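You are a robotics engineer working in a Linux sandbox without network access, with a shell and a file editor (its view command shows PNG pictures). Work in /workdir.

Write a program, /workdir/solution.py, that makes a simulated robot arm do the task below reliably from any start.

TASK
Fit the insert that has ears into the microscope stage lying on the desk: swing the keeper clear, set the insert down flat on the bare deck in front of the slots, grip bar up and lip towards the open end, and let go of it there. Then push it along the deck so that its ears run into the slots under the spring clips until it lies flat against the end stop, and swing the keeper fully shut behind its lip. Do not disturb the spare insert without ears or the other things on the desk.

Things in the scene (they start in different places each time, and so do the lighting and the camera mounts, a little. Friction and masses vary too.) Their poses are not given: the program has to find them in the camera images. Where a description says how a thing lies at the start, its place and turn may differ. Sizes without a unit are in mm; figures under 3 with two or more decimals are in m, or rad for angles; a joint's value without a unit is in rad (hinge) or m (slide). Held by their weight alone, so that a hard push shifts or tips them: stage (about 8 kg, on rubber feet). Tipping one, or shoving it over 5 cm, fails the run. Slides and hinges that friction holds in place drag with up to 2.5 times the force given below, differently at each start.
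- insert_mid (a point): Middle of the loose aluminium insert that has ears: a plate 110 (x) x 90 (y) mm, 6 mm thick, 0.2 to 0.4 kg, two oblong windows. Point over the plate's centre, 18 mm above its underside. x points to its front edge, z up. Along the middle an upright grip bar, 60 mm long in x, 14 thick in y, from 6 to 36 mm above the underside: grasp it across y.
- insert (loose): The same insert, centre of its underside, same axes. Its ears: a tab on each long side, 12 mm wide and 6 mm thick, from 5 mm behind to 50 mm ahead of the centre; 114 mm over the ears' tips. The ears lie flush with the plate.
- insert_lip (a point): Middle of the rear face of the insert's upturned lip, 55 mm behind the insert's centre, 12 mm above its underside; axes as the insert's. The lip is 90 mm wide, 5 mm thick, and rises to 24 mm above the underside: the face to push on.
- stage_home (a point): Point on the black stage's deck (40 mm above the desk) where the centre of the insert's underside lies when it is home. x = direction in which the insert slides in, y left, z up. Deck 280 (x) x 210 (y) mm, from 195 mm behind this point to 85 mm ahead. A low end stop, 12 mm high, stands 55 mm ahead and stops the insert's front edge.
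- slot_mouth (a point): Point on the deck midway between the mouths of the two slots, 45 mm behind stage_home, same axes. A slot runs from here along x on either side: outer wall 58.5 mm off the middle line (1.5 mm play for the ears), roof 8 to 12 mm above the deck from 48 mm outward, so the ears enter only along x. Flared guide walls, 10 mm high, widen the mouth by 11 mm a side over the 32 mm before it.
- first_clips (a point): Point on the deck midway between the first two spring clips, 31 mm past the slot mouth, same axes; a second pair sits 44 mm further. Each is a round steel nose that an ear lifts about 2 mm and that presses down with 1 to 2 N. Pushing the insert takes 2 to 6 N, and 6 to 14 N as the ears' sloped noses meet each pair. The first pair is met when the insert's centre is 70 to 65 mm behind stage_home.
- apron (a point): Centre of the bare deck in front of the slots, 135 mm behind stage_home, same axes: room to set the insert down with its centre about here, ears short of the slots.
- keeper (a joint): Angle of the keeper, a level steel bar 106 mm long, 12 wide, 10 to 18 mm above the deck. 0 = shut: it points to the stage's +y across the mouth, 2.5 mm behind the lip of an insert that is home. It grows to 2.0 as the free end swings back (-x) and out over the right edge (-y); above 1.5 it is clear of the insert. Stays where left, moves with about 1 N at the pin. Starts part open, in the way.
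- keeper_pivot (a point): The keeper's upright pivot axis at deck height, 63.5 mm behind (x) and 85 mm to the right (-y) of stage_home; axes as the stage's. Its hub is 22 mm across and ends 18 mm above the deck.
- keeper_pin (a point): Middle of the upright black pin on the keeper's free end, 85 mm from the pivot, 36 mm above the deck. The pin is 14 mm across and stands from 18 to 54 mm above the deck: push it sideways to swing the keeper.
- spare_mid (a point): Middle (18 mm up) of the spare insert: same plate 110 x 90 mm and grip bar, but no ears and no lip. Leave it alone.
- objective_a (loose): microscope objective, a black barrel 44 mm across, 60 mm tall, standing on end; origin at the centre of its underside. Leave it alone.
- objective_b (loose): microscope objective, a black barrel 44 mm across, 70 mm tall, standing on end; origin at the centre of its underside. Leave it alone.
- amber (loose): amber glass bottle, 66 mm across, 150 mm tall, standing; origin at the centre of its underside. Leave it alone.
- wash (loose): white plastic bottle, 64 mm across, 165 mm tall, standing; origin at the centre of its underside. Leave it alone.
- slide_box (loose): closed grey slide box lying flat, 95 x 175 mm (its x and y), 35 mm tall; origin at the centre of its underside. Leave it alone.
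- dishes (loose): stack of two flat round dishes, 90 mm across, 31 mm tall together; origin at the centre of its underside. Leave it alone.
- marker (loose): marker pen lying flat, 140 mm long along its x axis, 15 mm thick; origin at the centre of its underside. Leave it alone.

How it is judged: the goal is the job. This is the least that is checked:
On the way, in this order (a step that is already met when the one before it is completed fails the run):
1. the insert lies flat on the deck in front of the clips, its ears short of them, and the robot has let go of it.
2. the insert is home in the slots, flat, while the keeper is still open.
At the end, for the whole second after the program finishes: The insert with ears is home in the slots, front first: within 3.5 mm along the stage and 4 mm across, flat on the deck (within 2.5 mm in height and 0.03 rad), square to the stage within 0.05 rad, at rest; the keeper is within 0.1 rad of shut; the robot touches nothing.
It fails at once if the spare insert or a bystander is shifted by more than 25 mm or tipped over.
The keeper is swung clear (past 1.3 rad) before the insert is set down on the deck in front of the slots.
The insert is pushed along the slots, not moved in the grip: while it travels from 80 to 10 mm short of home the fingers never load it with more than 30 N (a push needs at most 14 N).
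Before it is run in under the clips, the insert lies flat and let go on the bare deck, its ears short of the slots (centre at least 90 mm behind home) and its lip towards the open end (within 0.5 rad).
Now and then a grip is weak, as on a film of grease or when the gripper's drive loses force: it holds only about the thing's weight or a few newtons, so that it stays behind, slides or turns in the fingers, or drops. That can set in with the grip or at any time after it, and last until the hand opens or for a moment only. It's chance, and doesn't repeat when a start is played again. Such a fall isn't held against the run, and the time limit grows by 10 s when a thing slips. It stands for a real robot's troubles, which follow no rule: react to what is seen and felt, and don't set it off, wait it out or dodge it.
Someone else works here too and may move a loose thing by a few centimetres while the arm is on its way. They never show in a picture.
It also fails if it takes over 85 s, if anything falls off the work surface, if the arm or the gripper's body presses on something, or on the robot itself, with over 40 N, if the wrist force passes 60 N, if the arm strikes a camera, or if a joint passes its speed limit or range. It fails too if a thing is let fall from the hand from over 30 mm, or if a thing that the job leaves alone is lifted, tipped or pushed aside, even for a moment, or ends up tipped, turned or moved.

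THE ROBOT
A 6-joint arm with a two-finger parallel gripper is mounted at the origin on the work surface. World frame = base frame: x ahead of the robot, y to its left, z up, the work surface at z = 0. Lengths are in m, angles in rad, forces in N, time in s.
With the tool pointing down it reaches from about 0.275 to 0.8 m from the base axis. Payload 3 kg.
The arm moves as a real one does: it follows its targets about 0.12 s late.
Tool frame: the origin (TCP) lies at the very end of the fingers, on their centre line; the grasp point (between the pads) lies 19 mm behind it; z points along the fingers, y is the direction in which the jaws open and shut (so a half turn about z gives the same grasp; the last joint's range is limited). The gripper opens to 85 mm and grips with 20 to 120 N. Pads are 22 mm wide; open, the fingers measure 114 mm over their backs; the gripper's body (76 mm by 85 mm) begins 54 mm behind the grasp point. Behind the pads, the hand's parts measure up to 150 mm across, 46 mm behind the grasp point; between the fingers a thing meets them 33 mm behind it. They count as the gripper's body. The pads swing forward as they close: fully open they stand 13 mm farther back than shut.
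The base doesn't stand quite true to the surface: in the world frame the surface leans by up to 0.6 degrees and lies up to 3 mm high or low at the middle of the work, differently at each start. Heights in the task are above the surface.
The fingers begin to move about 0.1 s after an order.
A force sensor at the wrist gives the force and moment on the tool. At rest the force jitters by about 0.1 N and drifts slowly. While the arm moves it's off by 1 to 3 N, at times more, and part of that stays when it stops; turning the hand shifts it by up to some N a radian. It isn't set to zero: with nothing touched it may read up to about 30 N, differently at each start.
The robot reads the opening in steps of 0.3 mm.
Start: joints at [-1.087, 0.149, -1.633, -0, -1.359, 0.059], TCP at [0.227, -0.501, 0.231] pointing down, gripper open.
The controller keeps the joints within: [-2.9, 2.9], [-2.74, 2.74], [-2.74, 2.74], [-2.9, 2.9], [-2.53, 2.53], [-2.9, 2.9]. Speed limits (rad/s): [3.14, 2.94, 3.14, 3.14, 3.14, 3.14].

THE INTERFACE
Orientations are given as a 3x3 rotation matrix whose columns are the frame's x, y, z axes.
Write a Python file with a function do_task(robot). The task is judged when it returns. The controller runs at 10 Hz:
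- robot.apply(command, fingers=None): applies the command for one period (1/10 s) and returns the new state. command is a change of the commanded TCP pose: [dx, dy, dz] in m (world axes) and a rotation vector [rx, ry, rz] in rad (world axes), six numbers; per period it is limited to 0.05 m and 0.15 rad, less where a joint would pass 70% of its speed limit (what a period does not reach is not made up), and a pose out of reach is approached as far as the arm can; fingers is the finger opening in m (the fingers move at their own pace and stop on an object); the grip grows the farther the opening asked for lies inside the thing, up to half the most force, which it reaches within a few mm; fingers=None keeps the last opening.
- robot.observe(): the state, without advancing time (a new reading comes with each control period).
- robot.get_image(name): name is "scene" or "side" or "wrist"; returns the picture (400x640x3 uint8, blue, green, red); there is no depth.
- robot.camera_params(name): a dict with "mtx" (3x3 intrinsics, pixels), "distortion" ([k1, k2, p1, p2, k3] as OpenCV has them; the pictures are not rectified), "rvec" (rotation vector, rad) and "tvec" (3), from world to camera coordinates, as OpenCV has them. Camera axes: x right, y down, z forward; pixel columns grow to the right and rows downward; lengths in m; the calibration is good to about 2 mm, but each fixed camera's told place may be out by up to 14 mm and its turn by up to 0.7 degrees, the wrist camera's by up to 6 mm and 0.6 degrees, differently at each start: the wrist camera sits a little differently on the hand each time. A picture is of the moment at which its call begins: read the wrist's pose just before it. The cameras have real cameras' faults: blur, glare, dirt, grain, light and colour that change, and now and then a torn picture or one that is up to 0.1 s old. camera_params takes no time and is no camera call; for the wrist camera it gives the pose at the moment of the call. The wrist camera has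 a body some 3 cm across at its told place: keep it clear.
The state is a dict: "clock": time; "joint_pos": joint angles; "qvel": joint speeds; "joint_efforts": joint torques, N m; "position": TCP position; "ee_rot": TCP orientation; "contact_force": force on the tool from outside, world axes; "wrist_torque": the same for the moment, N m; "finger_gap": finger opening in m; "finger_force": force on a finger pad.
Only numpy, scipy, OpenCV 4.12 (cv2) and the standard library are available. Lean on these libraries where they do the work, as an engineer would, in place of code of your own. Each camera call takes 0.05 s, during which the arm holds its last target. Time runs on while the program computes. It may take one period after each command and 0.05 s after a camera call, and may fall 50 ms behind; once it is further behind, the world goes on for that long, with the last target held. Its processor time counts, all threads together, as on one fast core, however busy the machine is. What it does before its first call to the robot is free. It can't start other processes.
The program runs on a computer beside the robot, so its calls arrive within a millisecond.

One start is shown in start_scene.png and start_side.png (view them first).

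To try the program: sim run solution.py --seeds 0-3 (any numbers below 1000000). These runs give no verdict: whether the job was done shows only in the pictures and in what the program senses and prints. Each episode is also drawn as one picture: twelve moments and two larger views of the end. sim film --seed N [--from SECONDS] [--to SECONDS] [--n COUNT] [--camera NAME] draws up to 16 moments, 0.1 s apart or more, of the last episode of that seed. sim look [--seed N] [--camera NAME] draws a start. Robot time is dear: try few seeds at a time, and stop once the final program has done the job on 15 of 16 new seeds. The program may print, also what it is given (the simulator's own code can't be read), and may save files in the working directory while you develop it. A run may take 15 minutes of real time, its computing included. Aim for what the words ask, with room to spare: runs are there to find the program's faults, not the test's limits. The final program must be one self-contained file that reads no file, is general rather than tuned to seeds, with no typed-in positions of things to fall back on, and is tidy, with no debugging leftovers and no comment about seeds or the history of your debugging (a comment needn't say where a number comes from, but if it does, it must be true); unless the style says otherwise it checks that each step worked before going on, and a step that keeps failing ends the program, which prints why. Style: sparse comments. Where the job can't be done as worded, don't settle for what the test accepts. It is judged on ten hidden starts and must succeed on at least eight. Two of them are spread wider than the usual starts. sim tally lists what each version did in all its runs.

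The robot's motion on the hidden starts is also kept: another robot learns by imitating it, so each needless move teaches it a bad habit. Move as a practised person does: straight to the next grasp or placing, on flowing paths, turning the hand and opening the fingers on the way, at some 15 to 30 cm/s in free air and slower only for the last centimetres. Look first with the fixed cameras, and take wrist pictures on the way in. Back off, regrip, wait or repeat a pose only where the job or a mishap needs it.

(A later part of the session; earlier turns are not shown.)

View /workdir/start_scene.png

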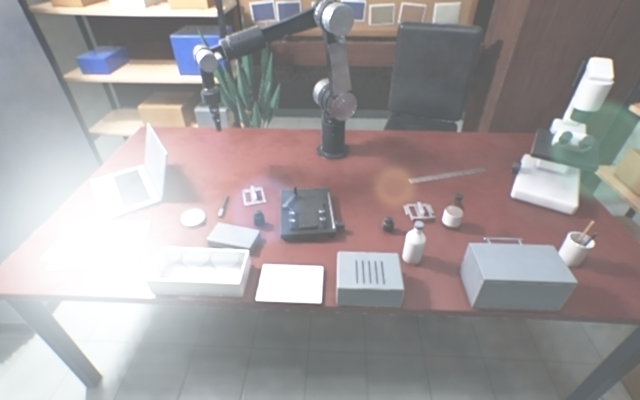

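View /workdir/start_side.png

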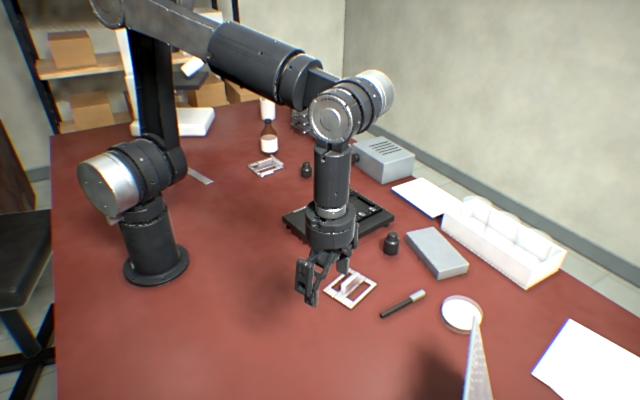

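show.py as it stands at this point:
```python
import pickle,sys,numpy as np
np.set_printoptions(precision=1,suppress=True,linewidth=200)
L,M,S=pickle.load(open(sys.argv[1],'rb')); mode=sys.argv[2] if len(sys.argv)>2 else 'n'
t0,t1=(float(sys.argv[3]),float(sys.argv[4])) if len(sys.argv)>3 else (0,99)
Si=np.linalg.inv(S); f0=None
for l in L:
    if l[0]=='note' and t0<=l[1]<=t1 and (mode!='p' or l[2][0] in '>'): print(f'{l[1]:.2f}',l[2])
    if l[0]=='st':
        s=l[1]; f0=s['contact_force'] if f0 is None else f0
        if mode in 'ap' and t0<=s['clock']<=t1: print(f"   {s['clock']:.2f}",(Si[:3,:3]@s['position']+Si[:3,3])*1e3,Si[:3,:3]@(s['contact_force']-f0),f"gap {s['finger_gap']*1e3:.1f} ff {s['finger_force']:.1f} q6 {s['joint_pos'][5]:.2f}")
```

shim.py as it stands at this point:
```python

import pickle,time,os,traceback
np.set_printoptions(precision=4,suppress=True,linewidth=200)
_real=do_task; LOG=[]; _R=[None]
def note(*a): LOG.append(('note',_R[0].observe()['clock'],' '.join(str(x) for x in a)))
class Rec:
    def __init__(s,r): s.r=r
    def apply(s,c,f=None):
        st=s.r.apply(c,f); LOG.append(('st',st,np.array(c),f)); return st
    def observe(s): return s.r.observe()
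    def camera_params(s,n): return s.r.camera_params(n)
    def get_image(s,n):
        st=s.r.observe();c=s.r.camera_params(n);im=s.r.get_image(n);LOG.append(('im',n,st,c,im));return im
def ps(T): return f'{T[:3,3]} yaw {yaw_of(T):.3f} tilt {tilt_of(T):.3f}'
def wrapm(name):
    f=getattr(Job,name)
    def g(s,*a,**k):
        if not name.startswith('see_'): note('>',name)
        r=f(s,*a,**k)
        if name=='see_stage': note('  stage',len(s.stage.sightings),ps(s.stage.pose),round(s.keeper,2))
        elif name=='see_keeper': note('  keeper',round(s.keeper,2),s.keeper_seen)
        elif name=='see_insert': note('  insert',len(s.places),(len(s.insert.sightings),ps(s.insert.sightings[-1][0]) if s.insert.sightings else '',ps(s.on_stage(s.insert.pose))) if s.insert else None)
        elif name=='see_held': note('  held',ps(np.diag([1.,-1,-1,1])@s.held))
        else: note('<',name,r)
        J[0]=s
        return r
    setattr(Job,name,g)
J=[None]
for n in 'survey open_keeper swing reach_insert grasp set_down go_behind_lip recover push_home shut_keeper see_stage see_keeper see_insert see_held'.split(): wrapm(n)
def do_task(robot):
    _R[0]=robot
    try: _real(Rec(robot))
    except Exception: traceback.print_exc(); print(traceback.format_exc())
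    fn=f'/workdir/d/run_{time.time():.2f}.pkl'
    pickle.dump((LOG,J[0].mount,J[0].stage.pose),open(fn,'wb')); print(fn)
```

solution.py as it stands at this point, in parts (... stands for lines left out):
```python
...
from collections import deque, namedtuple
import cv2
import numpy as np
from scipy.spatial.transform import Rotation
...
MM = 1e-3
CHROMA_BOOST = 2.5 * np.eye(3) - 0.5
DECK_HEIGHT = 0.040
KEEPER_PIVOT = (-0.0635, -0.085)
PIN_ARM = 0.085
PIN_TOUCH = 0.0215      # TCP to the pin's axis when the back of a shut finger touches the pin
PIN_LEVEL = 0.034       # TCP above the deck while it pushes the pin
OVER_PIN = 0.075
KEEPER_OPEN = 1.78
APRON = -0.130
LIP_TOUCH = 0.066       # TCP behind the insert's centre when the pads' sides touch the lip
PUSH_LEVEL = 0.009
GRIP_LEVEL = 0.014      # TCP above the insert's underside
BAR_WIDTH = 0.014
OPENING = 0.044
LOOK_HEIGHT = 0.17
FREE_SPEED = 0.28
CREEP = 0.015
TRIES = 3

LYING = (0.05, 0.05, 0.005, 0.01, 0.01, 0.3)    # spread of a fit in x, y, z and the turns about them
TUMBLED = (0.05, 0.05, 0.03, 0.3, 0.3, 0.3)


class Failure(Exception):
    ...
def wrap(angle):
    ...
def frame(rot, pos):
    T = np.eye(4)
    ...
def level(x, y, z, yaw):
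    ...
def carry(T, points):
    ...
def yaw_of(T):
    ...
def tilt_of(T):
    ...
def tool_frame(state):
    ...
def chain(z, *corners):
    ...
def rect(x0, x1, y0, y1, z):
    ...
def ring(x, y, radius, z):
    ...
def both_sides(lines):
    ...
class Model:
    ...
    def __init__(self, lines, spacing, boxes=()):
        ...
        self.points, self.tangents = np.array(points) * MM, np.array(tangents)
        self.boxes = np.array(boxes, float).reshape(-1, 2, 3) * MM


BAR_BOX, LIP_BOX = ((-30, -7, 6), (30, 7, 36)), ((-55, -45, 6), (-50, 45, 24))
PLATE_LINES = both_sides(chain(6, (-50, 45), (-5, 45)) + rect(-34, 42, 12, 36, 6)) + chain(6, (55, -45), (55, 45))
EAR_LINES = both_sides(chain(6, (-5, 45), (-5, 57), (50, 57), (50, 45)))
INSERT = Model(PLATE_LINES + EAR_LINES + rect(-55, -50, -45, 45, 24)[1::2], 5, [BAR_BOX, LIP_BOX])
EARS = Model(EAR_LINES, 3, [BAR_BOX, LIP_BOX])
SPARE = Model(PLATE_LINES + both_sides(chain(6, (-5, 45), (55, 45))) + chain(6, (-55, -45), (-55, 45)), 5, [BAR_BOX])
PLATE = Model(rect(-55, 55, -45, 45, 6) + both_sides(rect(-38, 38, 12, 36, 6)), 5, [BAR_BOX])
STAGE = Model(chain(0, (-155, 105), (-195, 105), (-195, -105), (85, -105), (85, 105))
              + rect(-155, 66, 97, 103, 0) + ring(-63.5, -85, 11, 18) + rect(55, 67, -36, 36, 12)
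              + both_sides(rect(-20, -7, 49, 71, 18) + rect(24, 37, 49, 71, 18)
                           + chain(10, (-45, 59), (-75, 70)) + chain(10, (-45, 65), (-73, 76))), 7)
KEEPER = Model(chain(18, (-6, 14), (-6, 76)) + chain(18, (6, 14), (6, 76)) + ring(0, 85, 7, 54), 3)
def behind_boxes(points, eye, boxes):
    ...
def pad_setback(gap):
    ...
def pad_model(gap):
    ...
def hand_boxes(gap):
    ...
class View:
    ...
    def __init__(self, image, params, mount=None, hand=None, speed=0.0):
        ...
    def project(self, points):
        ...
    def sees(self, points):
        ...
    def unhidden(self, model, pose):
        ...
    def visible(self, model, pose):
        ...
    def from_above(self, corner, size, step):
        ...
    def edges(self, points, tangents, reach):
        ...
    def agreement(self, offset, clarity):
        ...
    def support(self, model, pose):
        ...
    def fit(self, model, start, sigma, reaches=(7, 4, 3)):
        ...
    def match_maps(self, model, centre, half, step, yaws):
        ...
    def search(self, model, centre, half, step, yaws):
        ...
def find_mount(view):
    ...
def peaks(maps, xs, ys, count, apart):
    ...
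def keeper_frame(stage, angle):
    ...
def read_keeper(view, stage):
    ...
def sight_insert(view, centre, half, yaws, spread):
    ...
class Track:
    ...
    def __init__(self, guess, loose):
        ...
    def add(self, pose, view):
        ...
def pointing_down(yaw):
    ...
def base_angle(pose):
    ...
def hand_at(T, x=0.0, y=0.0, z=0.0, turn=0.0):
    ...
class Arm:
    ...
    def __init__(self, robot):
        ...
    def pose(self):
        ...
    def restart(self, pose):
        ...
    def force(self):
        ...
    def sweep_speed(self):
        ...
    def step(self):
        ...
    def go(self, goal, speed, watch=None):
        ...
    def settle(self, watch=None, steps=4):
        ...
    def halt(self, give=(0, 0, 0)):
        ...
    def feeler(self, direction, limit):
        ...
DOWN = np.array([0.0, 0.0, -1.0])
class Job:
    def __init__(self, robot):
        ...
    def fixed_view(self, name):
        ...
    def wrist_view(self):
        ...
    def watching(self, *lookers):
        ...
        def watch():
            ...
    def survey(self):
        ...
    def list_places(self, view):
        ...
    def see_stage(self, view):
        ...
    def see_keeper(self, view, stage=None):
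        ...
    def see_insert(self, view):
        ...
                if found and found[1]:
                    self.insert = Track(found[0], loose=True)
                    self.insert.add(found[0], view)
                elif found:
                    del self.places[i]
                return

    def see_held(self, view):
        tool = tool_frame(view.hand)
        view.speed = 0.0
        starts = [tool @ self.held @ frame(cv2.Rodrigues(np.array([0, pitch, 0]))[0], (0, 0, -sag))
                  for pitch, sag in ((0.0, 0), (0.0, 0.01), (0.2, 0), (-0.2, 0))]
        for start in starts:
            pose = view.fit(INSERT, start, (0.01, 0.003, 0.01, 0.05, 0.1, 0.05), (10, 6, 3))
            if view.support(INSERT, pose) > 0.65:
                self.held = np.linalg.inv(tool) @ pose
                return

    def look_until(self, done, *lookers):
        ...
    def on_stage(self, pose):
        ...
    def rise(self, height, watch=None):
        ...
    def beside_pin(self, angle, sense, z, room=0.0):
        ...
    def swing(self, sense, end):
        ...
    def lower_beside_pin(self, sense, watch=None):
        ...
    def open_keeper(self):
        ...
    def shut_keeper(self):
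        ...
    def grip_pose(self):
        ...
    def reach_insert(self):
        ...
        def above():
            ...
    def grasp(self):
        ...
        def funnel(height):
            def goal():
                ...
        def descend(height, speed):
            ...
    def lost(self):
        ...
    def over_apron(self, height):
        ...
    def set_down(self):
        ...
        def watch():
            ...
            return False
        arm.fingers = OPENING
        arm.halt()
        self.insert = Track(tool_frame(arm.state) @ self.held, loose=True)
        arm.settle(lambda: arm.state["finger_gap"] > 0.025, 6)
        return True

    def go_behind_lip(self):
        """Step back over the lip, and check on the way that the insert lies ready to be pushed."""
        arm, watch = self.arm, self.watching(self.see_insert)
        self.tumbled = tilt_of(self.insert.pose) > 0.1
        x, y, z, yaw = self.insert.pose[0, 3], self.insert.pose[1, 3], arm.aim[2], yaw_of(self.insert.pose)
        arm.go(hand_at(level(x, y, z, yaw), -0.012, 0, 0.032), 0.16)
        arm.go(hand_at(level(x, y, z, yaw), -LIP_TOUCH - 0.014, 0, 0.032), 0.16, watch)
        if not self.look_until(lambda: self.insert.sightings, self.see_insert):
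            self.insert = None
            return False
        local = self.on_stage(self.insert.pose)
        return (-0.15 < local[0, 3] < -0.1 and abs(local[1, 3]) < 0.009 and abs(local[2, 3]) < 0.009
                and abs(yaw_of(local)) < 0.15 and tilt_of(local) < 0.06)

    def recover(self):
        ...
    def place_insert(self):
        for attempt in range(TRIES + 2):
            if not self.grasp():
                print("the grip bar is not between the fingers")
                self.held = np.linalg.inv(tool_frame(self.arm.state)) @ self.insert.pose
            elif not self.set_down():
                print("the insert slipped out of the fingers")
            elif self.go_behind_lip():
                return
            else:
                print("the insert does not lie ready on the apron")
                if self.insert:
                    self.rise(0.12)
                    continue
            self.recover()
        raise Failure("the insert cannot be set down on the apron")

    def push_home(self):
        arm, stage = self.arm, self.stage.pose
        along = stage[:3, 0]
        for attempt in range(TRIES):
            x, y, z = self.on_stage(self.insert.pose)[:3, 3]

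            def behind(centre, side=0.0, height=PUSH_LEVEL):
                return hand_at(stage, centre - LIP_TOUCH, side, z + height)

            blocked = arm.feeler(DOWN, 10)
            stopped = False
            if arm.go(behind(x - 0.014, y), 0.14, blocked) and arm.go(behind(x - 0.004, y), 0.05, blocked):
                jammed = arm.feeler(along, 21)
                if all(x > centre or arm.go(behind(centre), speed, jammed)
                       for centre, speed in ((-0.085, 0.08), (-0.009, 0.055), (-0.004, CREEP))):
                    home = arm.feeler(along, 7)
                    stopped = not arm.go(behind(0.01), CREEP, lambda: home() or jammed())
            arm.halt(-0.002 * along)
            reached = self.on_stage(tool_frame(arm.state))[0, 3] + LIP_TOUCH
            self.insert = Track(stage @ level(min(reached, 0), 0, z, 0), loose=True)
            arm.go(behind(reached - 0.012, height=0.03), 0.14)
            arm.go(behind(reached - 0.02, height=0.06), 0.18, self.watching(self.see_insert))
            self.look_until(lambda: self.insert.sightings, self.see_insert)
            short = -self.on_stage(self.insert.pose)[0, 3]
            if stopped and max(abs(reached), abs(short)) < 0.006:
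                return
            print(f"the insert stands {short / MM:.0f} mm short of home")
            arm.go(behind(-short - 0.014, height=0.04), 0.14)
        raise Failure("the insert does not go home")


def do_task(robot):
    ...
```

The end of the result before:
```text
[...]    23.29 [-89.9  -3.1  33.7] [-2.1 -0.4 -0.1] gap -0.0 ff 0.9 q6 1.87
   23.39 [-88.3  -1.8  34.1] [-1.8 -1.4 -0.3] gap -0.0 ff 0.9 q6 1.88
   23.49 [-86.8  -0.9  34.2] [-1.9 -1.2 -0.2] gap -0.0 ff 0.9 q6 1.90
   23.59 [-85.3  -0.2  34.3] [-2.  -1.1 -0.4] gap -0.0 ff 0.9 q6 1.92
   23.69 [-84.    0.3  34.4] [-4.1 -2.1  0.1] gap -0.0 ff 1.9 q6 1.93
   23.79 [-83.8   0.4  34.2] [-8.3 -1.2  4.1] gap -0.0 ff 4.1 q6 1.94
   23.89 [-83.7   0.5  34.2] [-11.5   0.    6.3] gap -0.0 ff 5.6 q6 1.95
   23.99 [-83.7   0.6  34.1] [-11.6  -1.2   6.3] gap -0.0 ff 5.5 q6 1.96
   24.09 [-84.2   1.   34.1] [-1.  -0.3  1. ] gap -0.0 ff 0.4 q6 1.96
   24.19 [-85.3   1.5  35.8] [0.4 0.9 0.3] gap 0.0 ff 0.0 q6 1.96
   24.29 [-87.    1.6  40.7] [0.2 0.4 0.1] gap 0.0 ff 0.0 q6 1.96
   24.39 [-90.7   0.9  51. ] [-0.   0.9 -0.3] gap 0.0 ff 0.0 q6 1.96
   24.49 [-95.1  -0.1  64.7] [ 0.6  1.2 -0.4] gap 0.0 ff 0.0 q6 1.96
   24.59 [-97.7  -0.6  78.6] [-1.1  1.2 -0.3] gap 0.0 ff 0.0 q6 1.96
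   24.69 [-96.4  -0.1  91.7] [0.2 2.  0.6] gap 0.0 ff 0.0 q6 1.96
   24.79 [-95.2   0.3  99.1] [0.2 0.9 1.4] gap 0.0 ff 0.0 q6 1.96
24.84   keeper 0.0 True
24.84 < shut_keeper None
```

```bash
cd /workdir; python3 - <<'E'
s=open('solution.py').read()
s=s.replace('''INSERT = Model(PLATE_LINES + EAR_LINES + rect(-55, -50, -45, 45, 24)[1::2], 5, [BAR_BOX, LIP_BOX])
''','''LIP_LINES = rect(-55, -50, -45, 45, 24)[1::2]
INSERT = Model(PLATE_LINES + LIP_LINES + EAR_LINES, 5, [BAR_BOX, LIP_BOX])
IN_SLOTS = Model(PLATE_LINES + LIP_LINES, 5, [BAR_BOX, LIP_BOX])
''')
s=s.replace('''    def see_held(''','''    def see_pushed(self, view):
        guess = self.insert.pose
        start = view.search(IN_SLOTS, guess[:3, 3], 0.02, 0.002, yaw_of(guess) + np.array([-0.08, 0, 0.08]))
        pose = view.fit(IN_SLOTS, start, LYING)
        if view.support(IN_SLOTS, pose) > 0.55:
            self.insert.add(pose, view)

    def see_held(''')
s=s.replace('''0.18, self.watching(self.see_insert))
            self.look_until(lambda: self.insert.sightings, self.see_insert)
            short''','''0.18, self.watching(self.see_pushed, self.see_keeper))
            self.look_until(lambda: self.insert.sightings, self.see_pushed)
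            short''')
s=s.replace('''        arm, watch = self.arm, self.watching(self.see_insert)
        self.tumbled = tilt''','''        arm, watch = self.arm, self.watching(self.see_insert, self.see_keeper)
        self.tumbled = tilt''')
s=s.replace('''        if arm.go(lambda: self.over_apron(0.02), 0.16, lambda: struck() or watch()) and \\
                arm.go(self.over_apron(0.007), 0.06, lambda: struck() or self.lost()):
            arm.go(self.over_apron(0.004), CREEP, struck)
            touched = arm.feeler(DOWN, 5)
            arm.go(self.over_apron(-0.012), CREEP, lambda: touched() or struck() or self.lost())
''','''        if (arm.go(lambda: self.over_apron(0.02), 0.16, lambda: struck() or watch())
                and arm.go(self.over_apron(0.008), 0.06, lambda: struck() or self.lost())
                and arm.go(self.over_apron(0.005), CREEP, lambda: struck() or self.lost())):
            touched = arm.feeler(DOWN, 5)
            arm.go(self.over_apron(-0.012), CREEP, lambda: touched() or struck() or self.lost())
''').replace("CREEP = 0.015","CREEP = 0.012")
open('solution.py','w').write(s)
s=open('shim.py').read()
s=s.replace("name=='see_insert'","name in('see_insert','see_pushed')").replace("see_held'.split","see_held see_pushed'.split")
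open('shim.py','w').write(s)
E
cat solution.py shim.py > dev.py; sim run dev.py --seeds 0-3
```

```text
seed 0: ran (26.36 s, 0.41 s of it while the program computed)
  peaks (forces smoothed over 0.04 s; joint_speed as a share of its limit): {'wrist_N': 22.01, 'joint_speed': 0.49}
  printed:
    insert home, keeper shut (0.00 rad)
    /workdir/d/run_1799226256.71.pkl
seed 1: ran (22.2 s, 0.45 s of it while the program computed)
  peaks (forces smoothed over 0.04 s; joint_speed as a share of its limit): {'wrist_N': 23.37, 'joint_speed': 0.47}
  printed:
    insert home, keeper shut (0.00 rad)
    /workdir/d/run_1799226249.58.pkl
seed 2: ran (26.3 s, 0.35 s of it while the program computed)
  peaks (forces smoothed over 0.04 s; joint_speed as a share of its limit): {'wrist_N': 25.29, 'joint_speed': 0.44}; upsets: ['insert was moved 19 mm at 6.2 s']
  printed:
    insert home, keeper shut (0.00 rad)
    /workdir/d/run_1799226259.55.pkl
seed 3: ran (24.58 s, 0.38 s of it while the program computed)
  peaks (forces smoothed over 0.04 s; joint_speed as a share of its limit): {'wrist_N': 20.83, 'joint_speed': 0.49}; upsets: ['insert was moved 25 mm at 1.0 s']
  printed:
    insert home, keeper shut (0.00 rad)
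    /workdir/d/run_1799226255.22.pkl
seed 0 drawn, picture: /workdir/pics/film_10_0.png
seed 1 drawn, picture: /workdir/pics/film_10_1.png
seed 2 drawn, picture: /workdir/pics/film_10_2.png
seed 3 drawn, picture: /workdir/pics/film_10_3.png
4 run
```

```bash
cd /workdir; cat > ends.py <<'E'
import sys,cv2,numpy as np
I=[]
for f in sys.argv[1:]:
    im=cv2.imread(f)[675:]; im=cv2.resize(im,None,fx=.75,fy=.75,interpolation=cv2.INTER_AREA); cv2.putText(im,f.split('/')[-1],(10,40),0,.7,(0,255,255),2); I.append(im)
if len(I)%2: I.append(I[0]*0)
cv2.imwrite('d/m.png',np.vstack([np.hstack(I[i:i+2]) for i in range(0,len(I),2)]))
E
python3 ends.py pics/film_10_*.png
cat > cal.py <<'E'
import pickle,glob
from solution import *
from scipy.optimize import minimize
np.set_printoptions(precision=1,suppress=True,linewidth=200)
for f in sorted(glob.glob('d/run_*')):
    L,M,S=pickle.load(open(f,'rb')); Si=np.linalg.inv(S)
    ph=None; out={}; held=None; prev=None
    for l in L:
        if l[0]=='note':
            if l[2][0]=='>': ph=l[2][2:]
            if 'held' in l[2]: held=l[2]
            if l[2].startswith('< set_down'): out['touch']=prev*1e3; out['held']=held
            if l[2].startswith('  insert') and ph in('go_behind_lip','push_home'): out[ph]=l[2].split("', '")[-1]
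            if l[2].startswith('  keeper'): out['k_'+ph]=l[2][9:]
        if l[0]=='st':
            prev=carry(Si,l[1]['position'])
            if ph=='push_home': out['x']=max(out.get('x',-1e3),round(prev[0]*1e3,1))
    print(f,S[:3,3]*1e3,out)
E
python3 cal.py; python3 show.py d/run_1799226259.55.pkl n | cut -c1-170 | sed -n 1,140p
```

View /workdir/d/m.png

```text
d/run_1799226180.95.pkl [619.6  16.   37.3] {'k_open_keeper': '0.76 True', 'k_swing': '0.0 True', 'touch': array([-130.3,    0.2,   18.1]), 'held': '  held [ 0.0006 -0.0001 -0.0148] yaw 0.007 tilt 0.027', 'go_behind_lip': "[-0.1296  0.0003  0.0032] yaw -0.000 tilt 0.005')", 'x': np.float64(-66.0), 'push_home': "[-0.     -0.      0.0032] yaw 0.000 tilt 0.000')"}
d/run_1799226249.58.pkl [570.7 -50.7  33.3] {'k_open_keeper': '0.74 True', 'k_swing': '0.0 True', 'touch': array([-130.4,   -0.4,   20.5]), 'held': '  held [ 0.0008  0.0004 -0.0152] yaw 0.003 tilt 0.019', 'go_behind_lip': "[-0.1297  0.0001  0.0054] yaw -0.002 tilt 0.007')", 'k_go_behind_lip': '1.74 True', 'x': np.float64(-66.7), 'push_home': "[-0.0009  0.0005  0.0048] yaw -0.005 tilt 0.007')", 'k_push_home': '1.74 True'}
d/run_1799226255.22.pkl [677.1 -12.1  32. ] {'k_open_keeper': '0.92 True', 'k_swing': '0.0 True', 'touch': array([-129.6,   -0.2,   19.5]), 'held': '  held [-0.     -0.     -0.0153] yaw -0.002 tilt 0.011', 'go_behind_lip': "[-0.1296  0.0001  0.0043] yaw 0.001 tilt 0.002')", 'k_go_behind_lip': '1.76 True', 'x': np.float64(-67.0), 'push_home': "[-0.0005 -0.0012  0.005 ] yaw -0.011 tilt 0.000')", 'k_push_home': '1.76 True'}
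d/run_1799226256.71.pkl [576.7  83.5  38.8] {'k_open_keeper': '1.1 True', 'k_swing': '0.0 True', 'touch': array([-129. ,   -0.2,   21.3]), 'held': '  held [-0.0007  0.0002 -0.0183] yaw 0.005 tilt 0.017', 'go_behind_lip': "[-0.1298  0.0005  0.0033] yaw -0.006 tilt 0.002')", 'k_go_behind_lip': '1.76 True', 'x': np.float64(-66.7), 'push_home': "[-0.0009 -0.0006  0.003 ] yaw -0.002 tilt 0.003')", 'k_push_home': '1.76 True'}
d/run_1799226259.55.pkl [607.4 -98.4  33.3] {'k_open_keeper': '1.04 True', 'k_swing': '0.0 True', 'touch': array([-129.9,   -0.3,   19. ]), 'held': '  held [ 0.0004 -0.0001 -0.0155] yaw -0.000 tilt 0.018', 'go_behind_lip': "[-0.1297 -0.0003  0.0036] yaw 0.001 tilt 0.004')", 'k_go_behind_lip': '1.76 True', 'x': np.float64(-66.1), 'push_home': "[ 0.     -0.0017  0.0038] yaw 0.004 tilt 0.004')", 'k_push_home': '1.76 True'}
0.00 > survey
0.55 < survey None
0.55 > open_keeper
0.70   stage 0 [ 0.615 -0.09   0.04 ] yaw -0.240 tilt 0.000 0.9
0.70   insert 4 (1, '[ 0.4324 -0.3611 -0.0044] yaw 3.060 tilt 0.001', '[-0.1129 -0.3068 -0.0444] yaw -2.984 tilt 0.001')
0.95   stage 0 [ 0.615 -0.09   0.04 ] yaw -0.240 tilt 0.000 0.9
0.95   insert 4 (2, '[ 0.4329 -0.3607 -0.0051] yaw 3.061 tilt 0.000', '[-0.1128 -0.3066 -0.0446] yaw -2.983 tilt 0.001')
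1.20   stage 0 [ 0.615 -0.09   0.04 ] yaw -0.240 tilt 0.000 0.9
1.20   insert 4 (3, '[ 0.433  -0.3604 -0.0045] yaw 3.062 tilt 0.001', '[-0.1128 -0.3065 -0.0446] yaw -2.983 tilt 0.001')
1.45   stage 0 [ 0.615 -0.09   0.04 ] yaw -0.240 tilt 0.000 0.9
1.45   insert 4 (4, '[ 0.4333 -0.3606 -0.0043] yaw 3.064 tilt 0.002', '[-0.1127 -0.3065 -0.0445] yaw -2.983 tilt 0.001')
1.70   stage 0 [ 0.615 -0.09   0.04 ] yaw -0.240 tilt 0.000 0.9
1.70   insert 4 (5, '[ 0.4338 -0.3602 -0.0041] yaw 3.064 tilt 0.001', '[-0.1126 -0.3064 -0.0445] yaw -2.982 tilt 0.001')
1.95   stage 0 [ 0.615 -0.09   0.04 ] yaw -0.240 tilt 0.000 0.9
1.95   insert 4 (6, '[ 0.4344 -0.3601 -0.0044] yaw 3.064 tilt 0.001', '[-0.1124 -0.3063 -0.0445] yaw -2.982 tilt 0.001')
2.20   keeper 1.04 True
2.20   stage 1 [ 0.6064 -0.0964  0.0348] yaw -0.225 tilt 0.007 1.04
2.20   insert 4 (7, '[ 0.4352 -0.3575 -0.004 ] yaw 3.067 tilt 0.000', '[-0.11   -0.2958 -0.0411] yaw -2.996 tilt 0.007')
2.45   keeper 1.04 True
2.45   stage 2 [ 0.6066 -0.0959  0.034 ] yaw -0.223 tilt 0.005 1.04
2.45   insert 4 (8, '[ 0.4359 -0.3572 -0.003 ] yaw 3.071 tilt 0.001', '[-0.1104 -0.2959 -0.0398] yaw -2.997 tilt 0.005')
2.70   stage 2 [ 0.6066 -0.0959  0.034 ] yaw -0.223 tilt 0.005 1.04
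2.70   insert 4 (9, '[ 0.4358 -0.357  -0.0044] yaw 3.078 tilt 0.001', '[-0.1103 -0.2957 -0.0398] yaw -2.996 tilt 0.005')
2.95   stage 2 [ 0.6066 -0.0959  0.034 ] yaw -0.223 tilt 0.005 1.04
3.20   keeper 1.04 True
3.20   stage 3 [ 0.607  -0.0973  0.0336] yaw -0.226 tilt 0.006 1.04
3.45   keeper 1.04 True
3.45   stage 4 [ 0.6072 -0.0981  0.033 ] yaw -0.231 tilt 0.005 1.04
3.70   keeper 1.04 True
3.70   stage 5 [ 0.6074 -0.0984  0.0333] yaw -0.231 tilt 0.004 1.04
3.70 > swing
4.40 < swing True
4.75   keeper 1.72 True
4.85 < open_keeper None
4.85 > grasp
4.85 > reach_insert
5.00   insert 4 (10, '[ 0.4358 -0.3602 -0.0042] yaw 3.061 tilt 0.002', '[-0.1087 -0.2942 -0.0387] yaw -2.990 tilt 0.004')
5.25   insert 4 (11, '[ 0.4352 -0.3612 -0.0043] yaw 3.060 tilt 0.002', '[-0.1086 -0.2943 -0.0387] yaw -2.990 tilt 0.004')
5.50   insert 4 (12, '[ 0.4351 -0.3604 -0.0027] yaw 3.062 tilt 0.003', '[-0.1085 -0.2943 -0.0386] yaw -2.990 tilt 0.004')
5.75   insert 4 (13, '[ 0.4336 -0.361  -0.0034] yaw 3.054 tilt 0.002', '[-0.1085 -0.2944 -0.0385] yaw -2.991 tilt 0.004')
6.00   insert 4 (14, '[ 0.4337 -0.3608 -0.003 ] yaw 3.055 tilt 0.002', '[-0.1086 -0.2944 -0.0385] yaw -2.991 tilt 0.004')
6.25   insert 4 (15, '[ 0.4431 -0.3676 -0.0042] yaw 3.043 tilt 0.001', '[-0.1086 -0.2944 -0.0385] yaw -2.991 tilt 0.004')
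6.50   insert 4 (16, '[ 0.4507 -0.369  -0.004 ] yaw 3.068 tilt 0.000', '[-0.1086 -0.2944 -0.0385] yaw -2.991 tilt 0.004')
6.75   insert 4 (17, '[ 0.4505 -0.3687 -0.0041] yaw 3.057 tilt 0.000', '[-0.1086 -0.2944 -0.0385] yaw -2.991 tilt 0.004')
7.00   insert 4 (18, '[ 0.4502 -0.3692 -0.0035] yaw 3.048 tilt 0.001', '[-0.1086 -0.2944 -0.0385] yaw -2.991 tilt 0.004')
7.25   insert 4 (19, '[ 0.4505 -0.369  -0.0037] yaw 3.051 tilt 0.001', '[-0.1086 -0.2944 -0.0385] yaw -2.991 tilt 0.004')
7.50   insert 4 (20, '[ 0.4507 -0.3687 -0.0037] yaw 3.053 tilt 0.000', '[-0.1086 -0.2944 -0.0385] yaw -2.991 tilt 0.004')
7.75   insert 4 (21, '[ 0.4509 -0.3684 -0.0037] yaw 3.057 tilt 0.000', '[-0.1086 -0.2944 -0.0385] yaw -2.991 tilt 0.004')
7.75 < reach_insert None
8.00   insert 4 (22, '[ 0.4512 -0.3682 -0.0038] yaw 3.060 tilt 0.002', '[-0.1086 -0.2944 -0.0385] yaw -2.991 tilt 0.004')
8.25   insert 4 (1, '[ 0.4514 -0.3685 -0.0045] yaw 3.058 tilt 0.001', '[-0.09   -0.2985 -0.0389] yaw -2.995 tilt 0.005')
8.50   insert 4 (2, '[ 0.4513 -0.3687 -0.0044] yaw 3.056 tilt 0.002', '[-0.09   -0.2987 -0.0388] yaw -2.996 tilt 0.006')
8.75   insert 4 (3, '[ 0.4514 -0.3689 -0.0043] yaw 3.058 tilt 0.003', '[-0.09   -0.2987 -0.0387] yaw -2.995 tilt 0.006')
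9.65 < grasp True
9.65 > set_down
9.80   held [ 0.0004 -0.0005 -0.0156] yaw -0.004 tilt 0.012
10.05   held [ 0.0004 -0.0004 -0.0157] yaw -0.004 tilt 0.010
10.30   held [ 0.0004 -0.0005 -0.0157] yaw -0.005 tilt 0.008
10.55   held [ 0.0004 -0.0004 -0.0157] yaw -0.005 tilt 0.006
10.80   held [ 0.0004 -0.0005 -0.0158] yaw -0.003 tilt 0.009
11.05   held [ 0.0004 -0.0005 -0.0157] yaw -0.003 tilt 0.012
11.30   held [ 0.0003 -0.0004 -0.0155] yaw -0.003 tilt 0.016
11.55   held [ 0.0002 -0.0003 -0.0157] yaw -0.002 tilt 0.018
11.80   held [ 0.0001 -0.0003 -0.0159] yaw -0.002 tilt 0.018
12.05   held [ 0.0001 -0.0002 -0.0159] yaw -0.001 tilt 0.013
12.30   held [ 0.0001 -0.0002 -0.0158] yaw -0.001 tilt 0.014
12.55   held [ 0.0002 -0.0001 -0.0157] yaw -0.001 tilt 0.014
12.80   held [ 0.0003  0.     -0.0156] yaw -0.000 tilt 0.017
13.05   held [ 0.0004 -0.     -0.0156] yaw -0.000 tilt 0.014
13.30   held [ 0.0003 -0.0001 -0.0156] yaw 0.001 tilt 0.021
13.55   held [ 0.0004 -0.0001 -0.0155] yaw -0.000 tilt 0.018
14.85 < set_down True
14.85 > go_behind_lip
15.20   insert 4 (1, '[ 0.4812 -0.069   0.0373] yaw -0.230 tilt 0.001', '[-0.1295 -0.0003  0.0036] yaw 0.001 tilt 0.004')
15.20   keeper 1.72 True
15.45   insert 4 (2, '[ 0.481  -0.069   0.0374] yaw -0.229 tilt 0.001', '[-0.1296 -0.0003  0.0036] yaw 0.001 tilt 0.004')
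15.45   keeper 1.76 True
15.70   insert 4 (3, '[ 0.4809 -0.0689  0.037 ] yaw -0.229 tilt 0.001', '[-0.1297 -0.0003  0.0036] yaw 0.001 tilt 0.004')
15.70   keeper 1.76 True
15.70 < go_behind_lip True
15.70 > push_home
19.85   insert 4 (1, '[ 0.6071 -0.1     0.0371] yaw -0.227 tilt 0.001', '[ 0.     -0.0017  0.0038] yaw 0.004 tilt 0.004')
19.85   keeper 1.76 True
19.95 < push_home None
19.95 > shut_keeper
21.05 > swing
22.55 < swing True
25.00   keeper 0.0 True
25.00 < shut_keeper None
```

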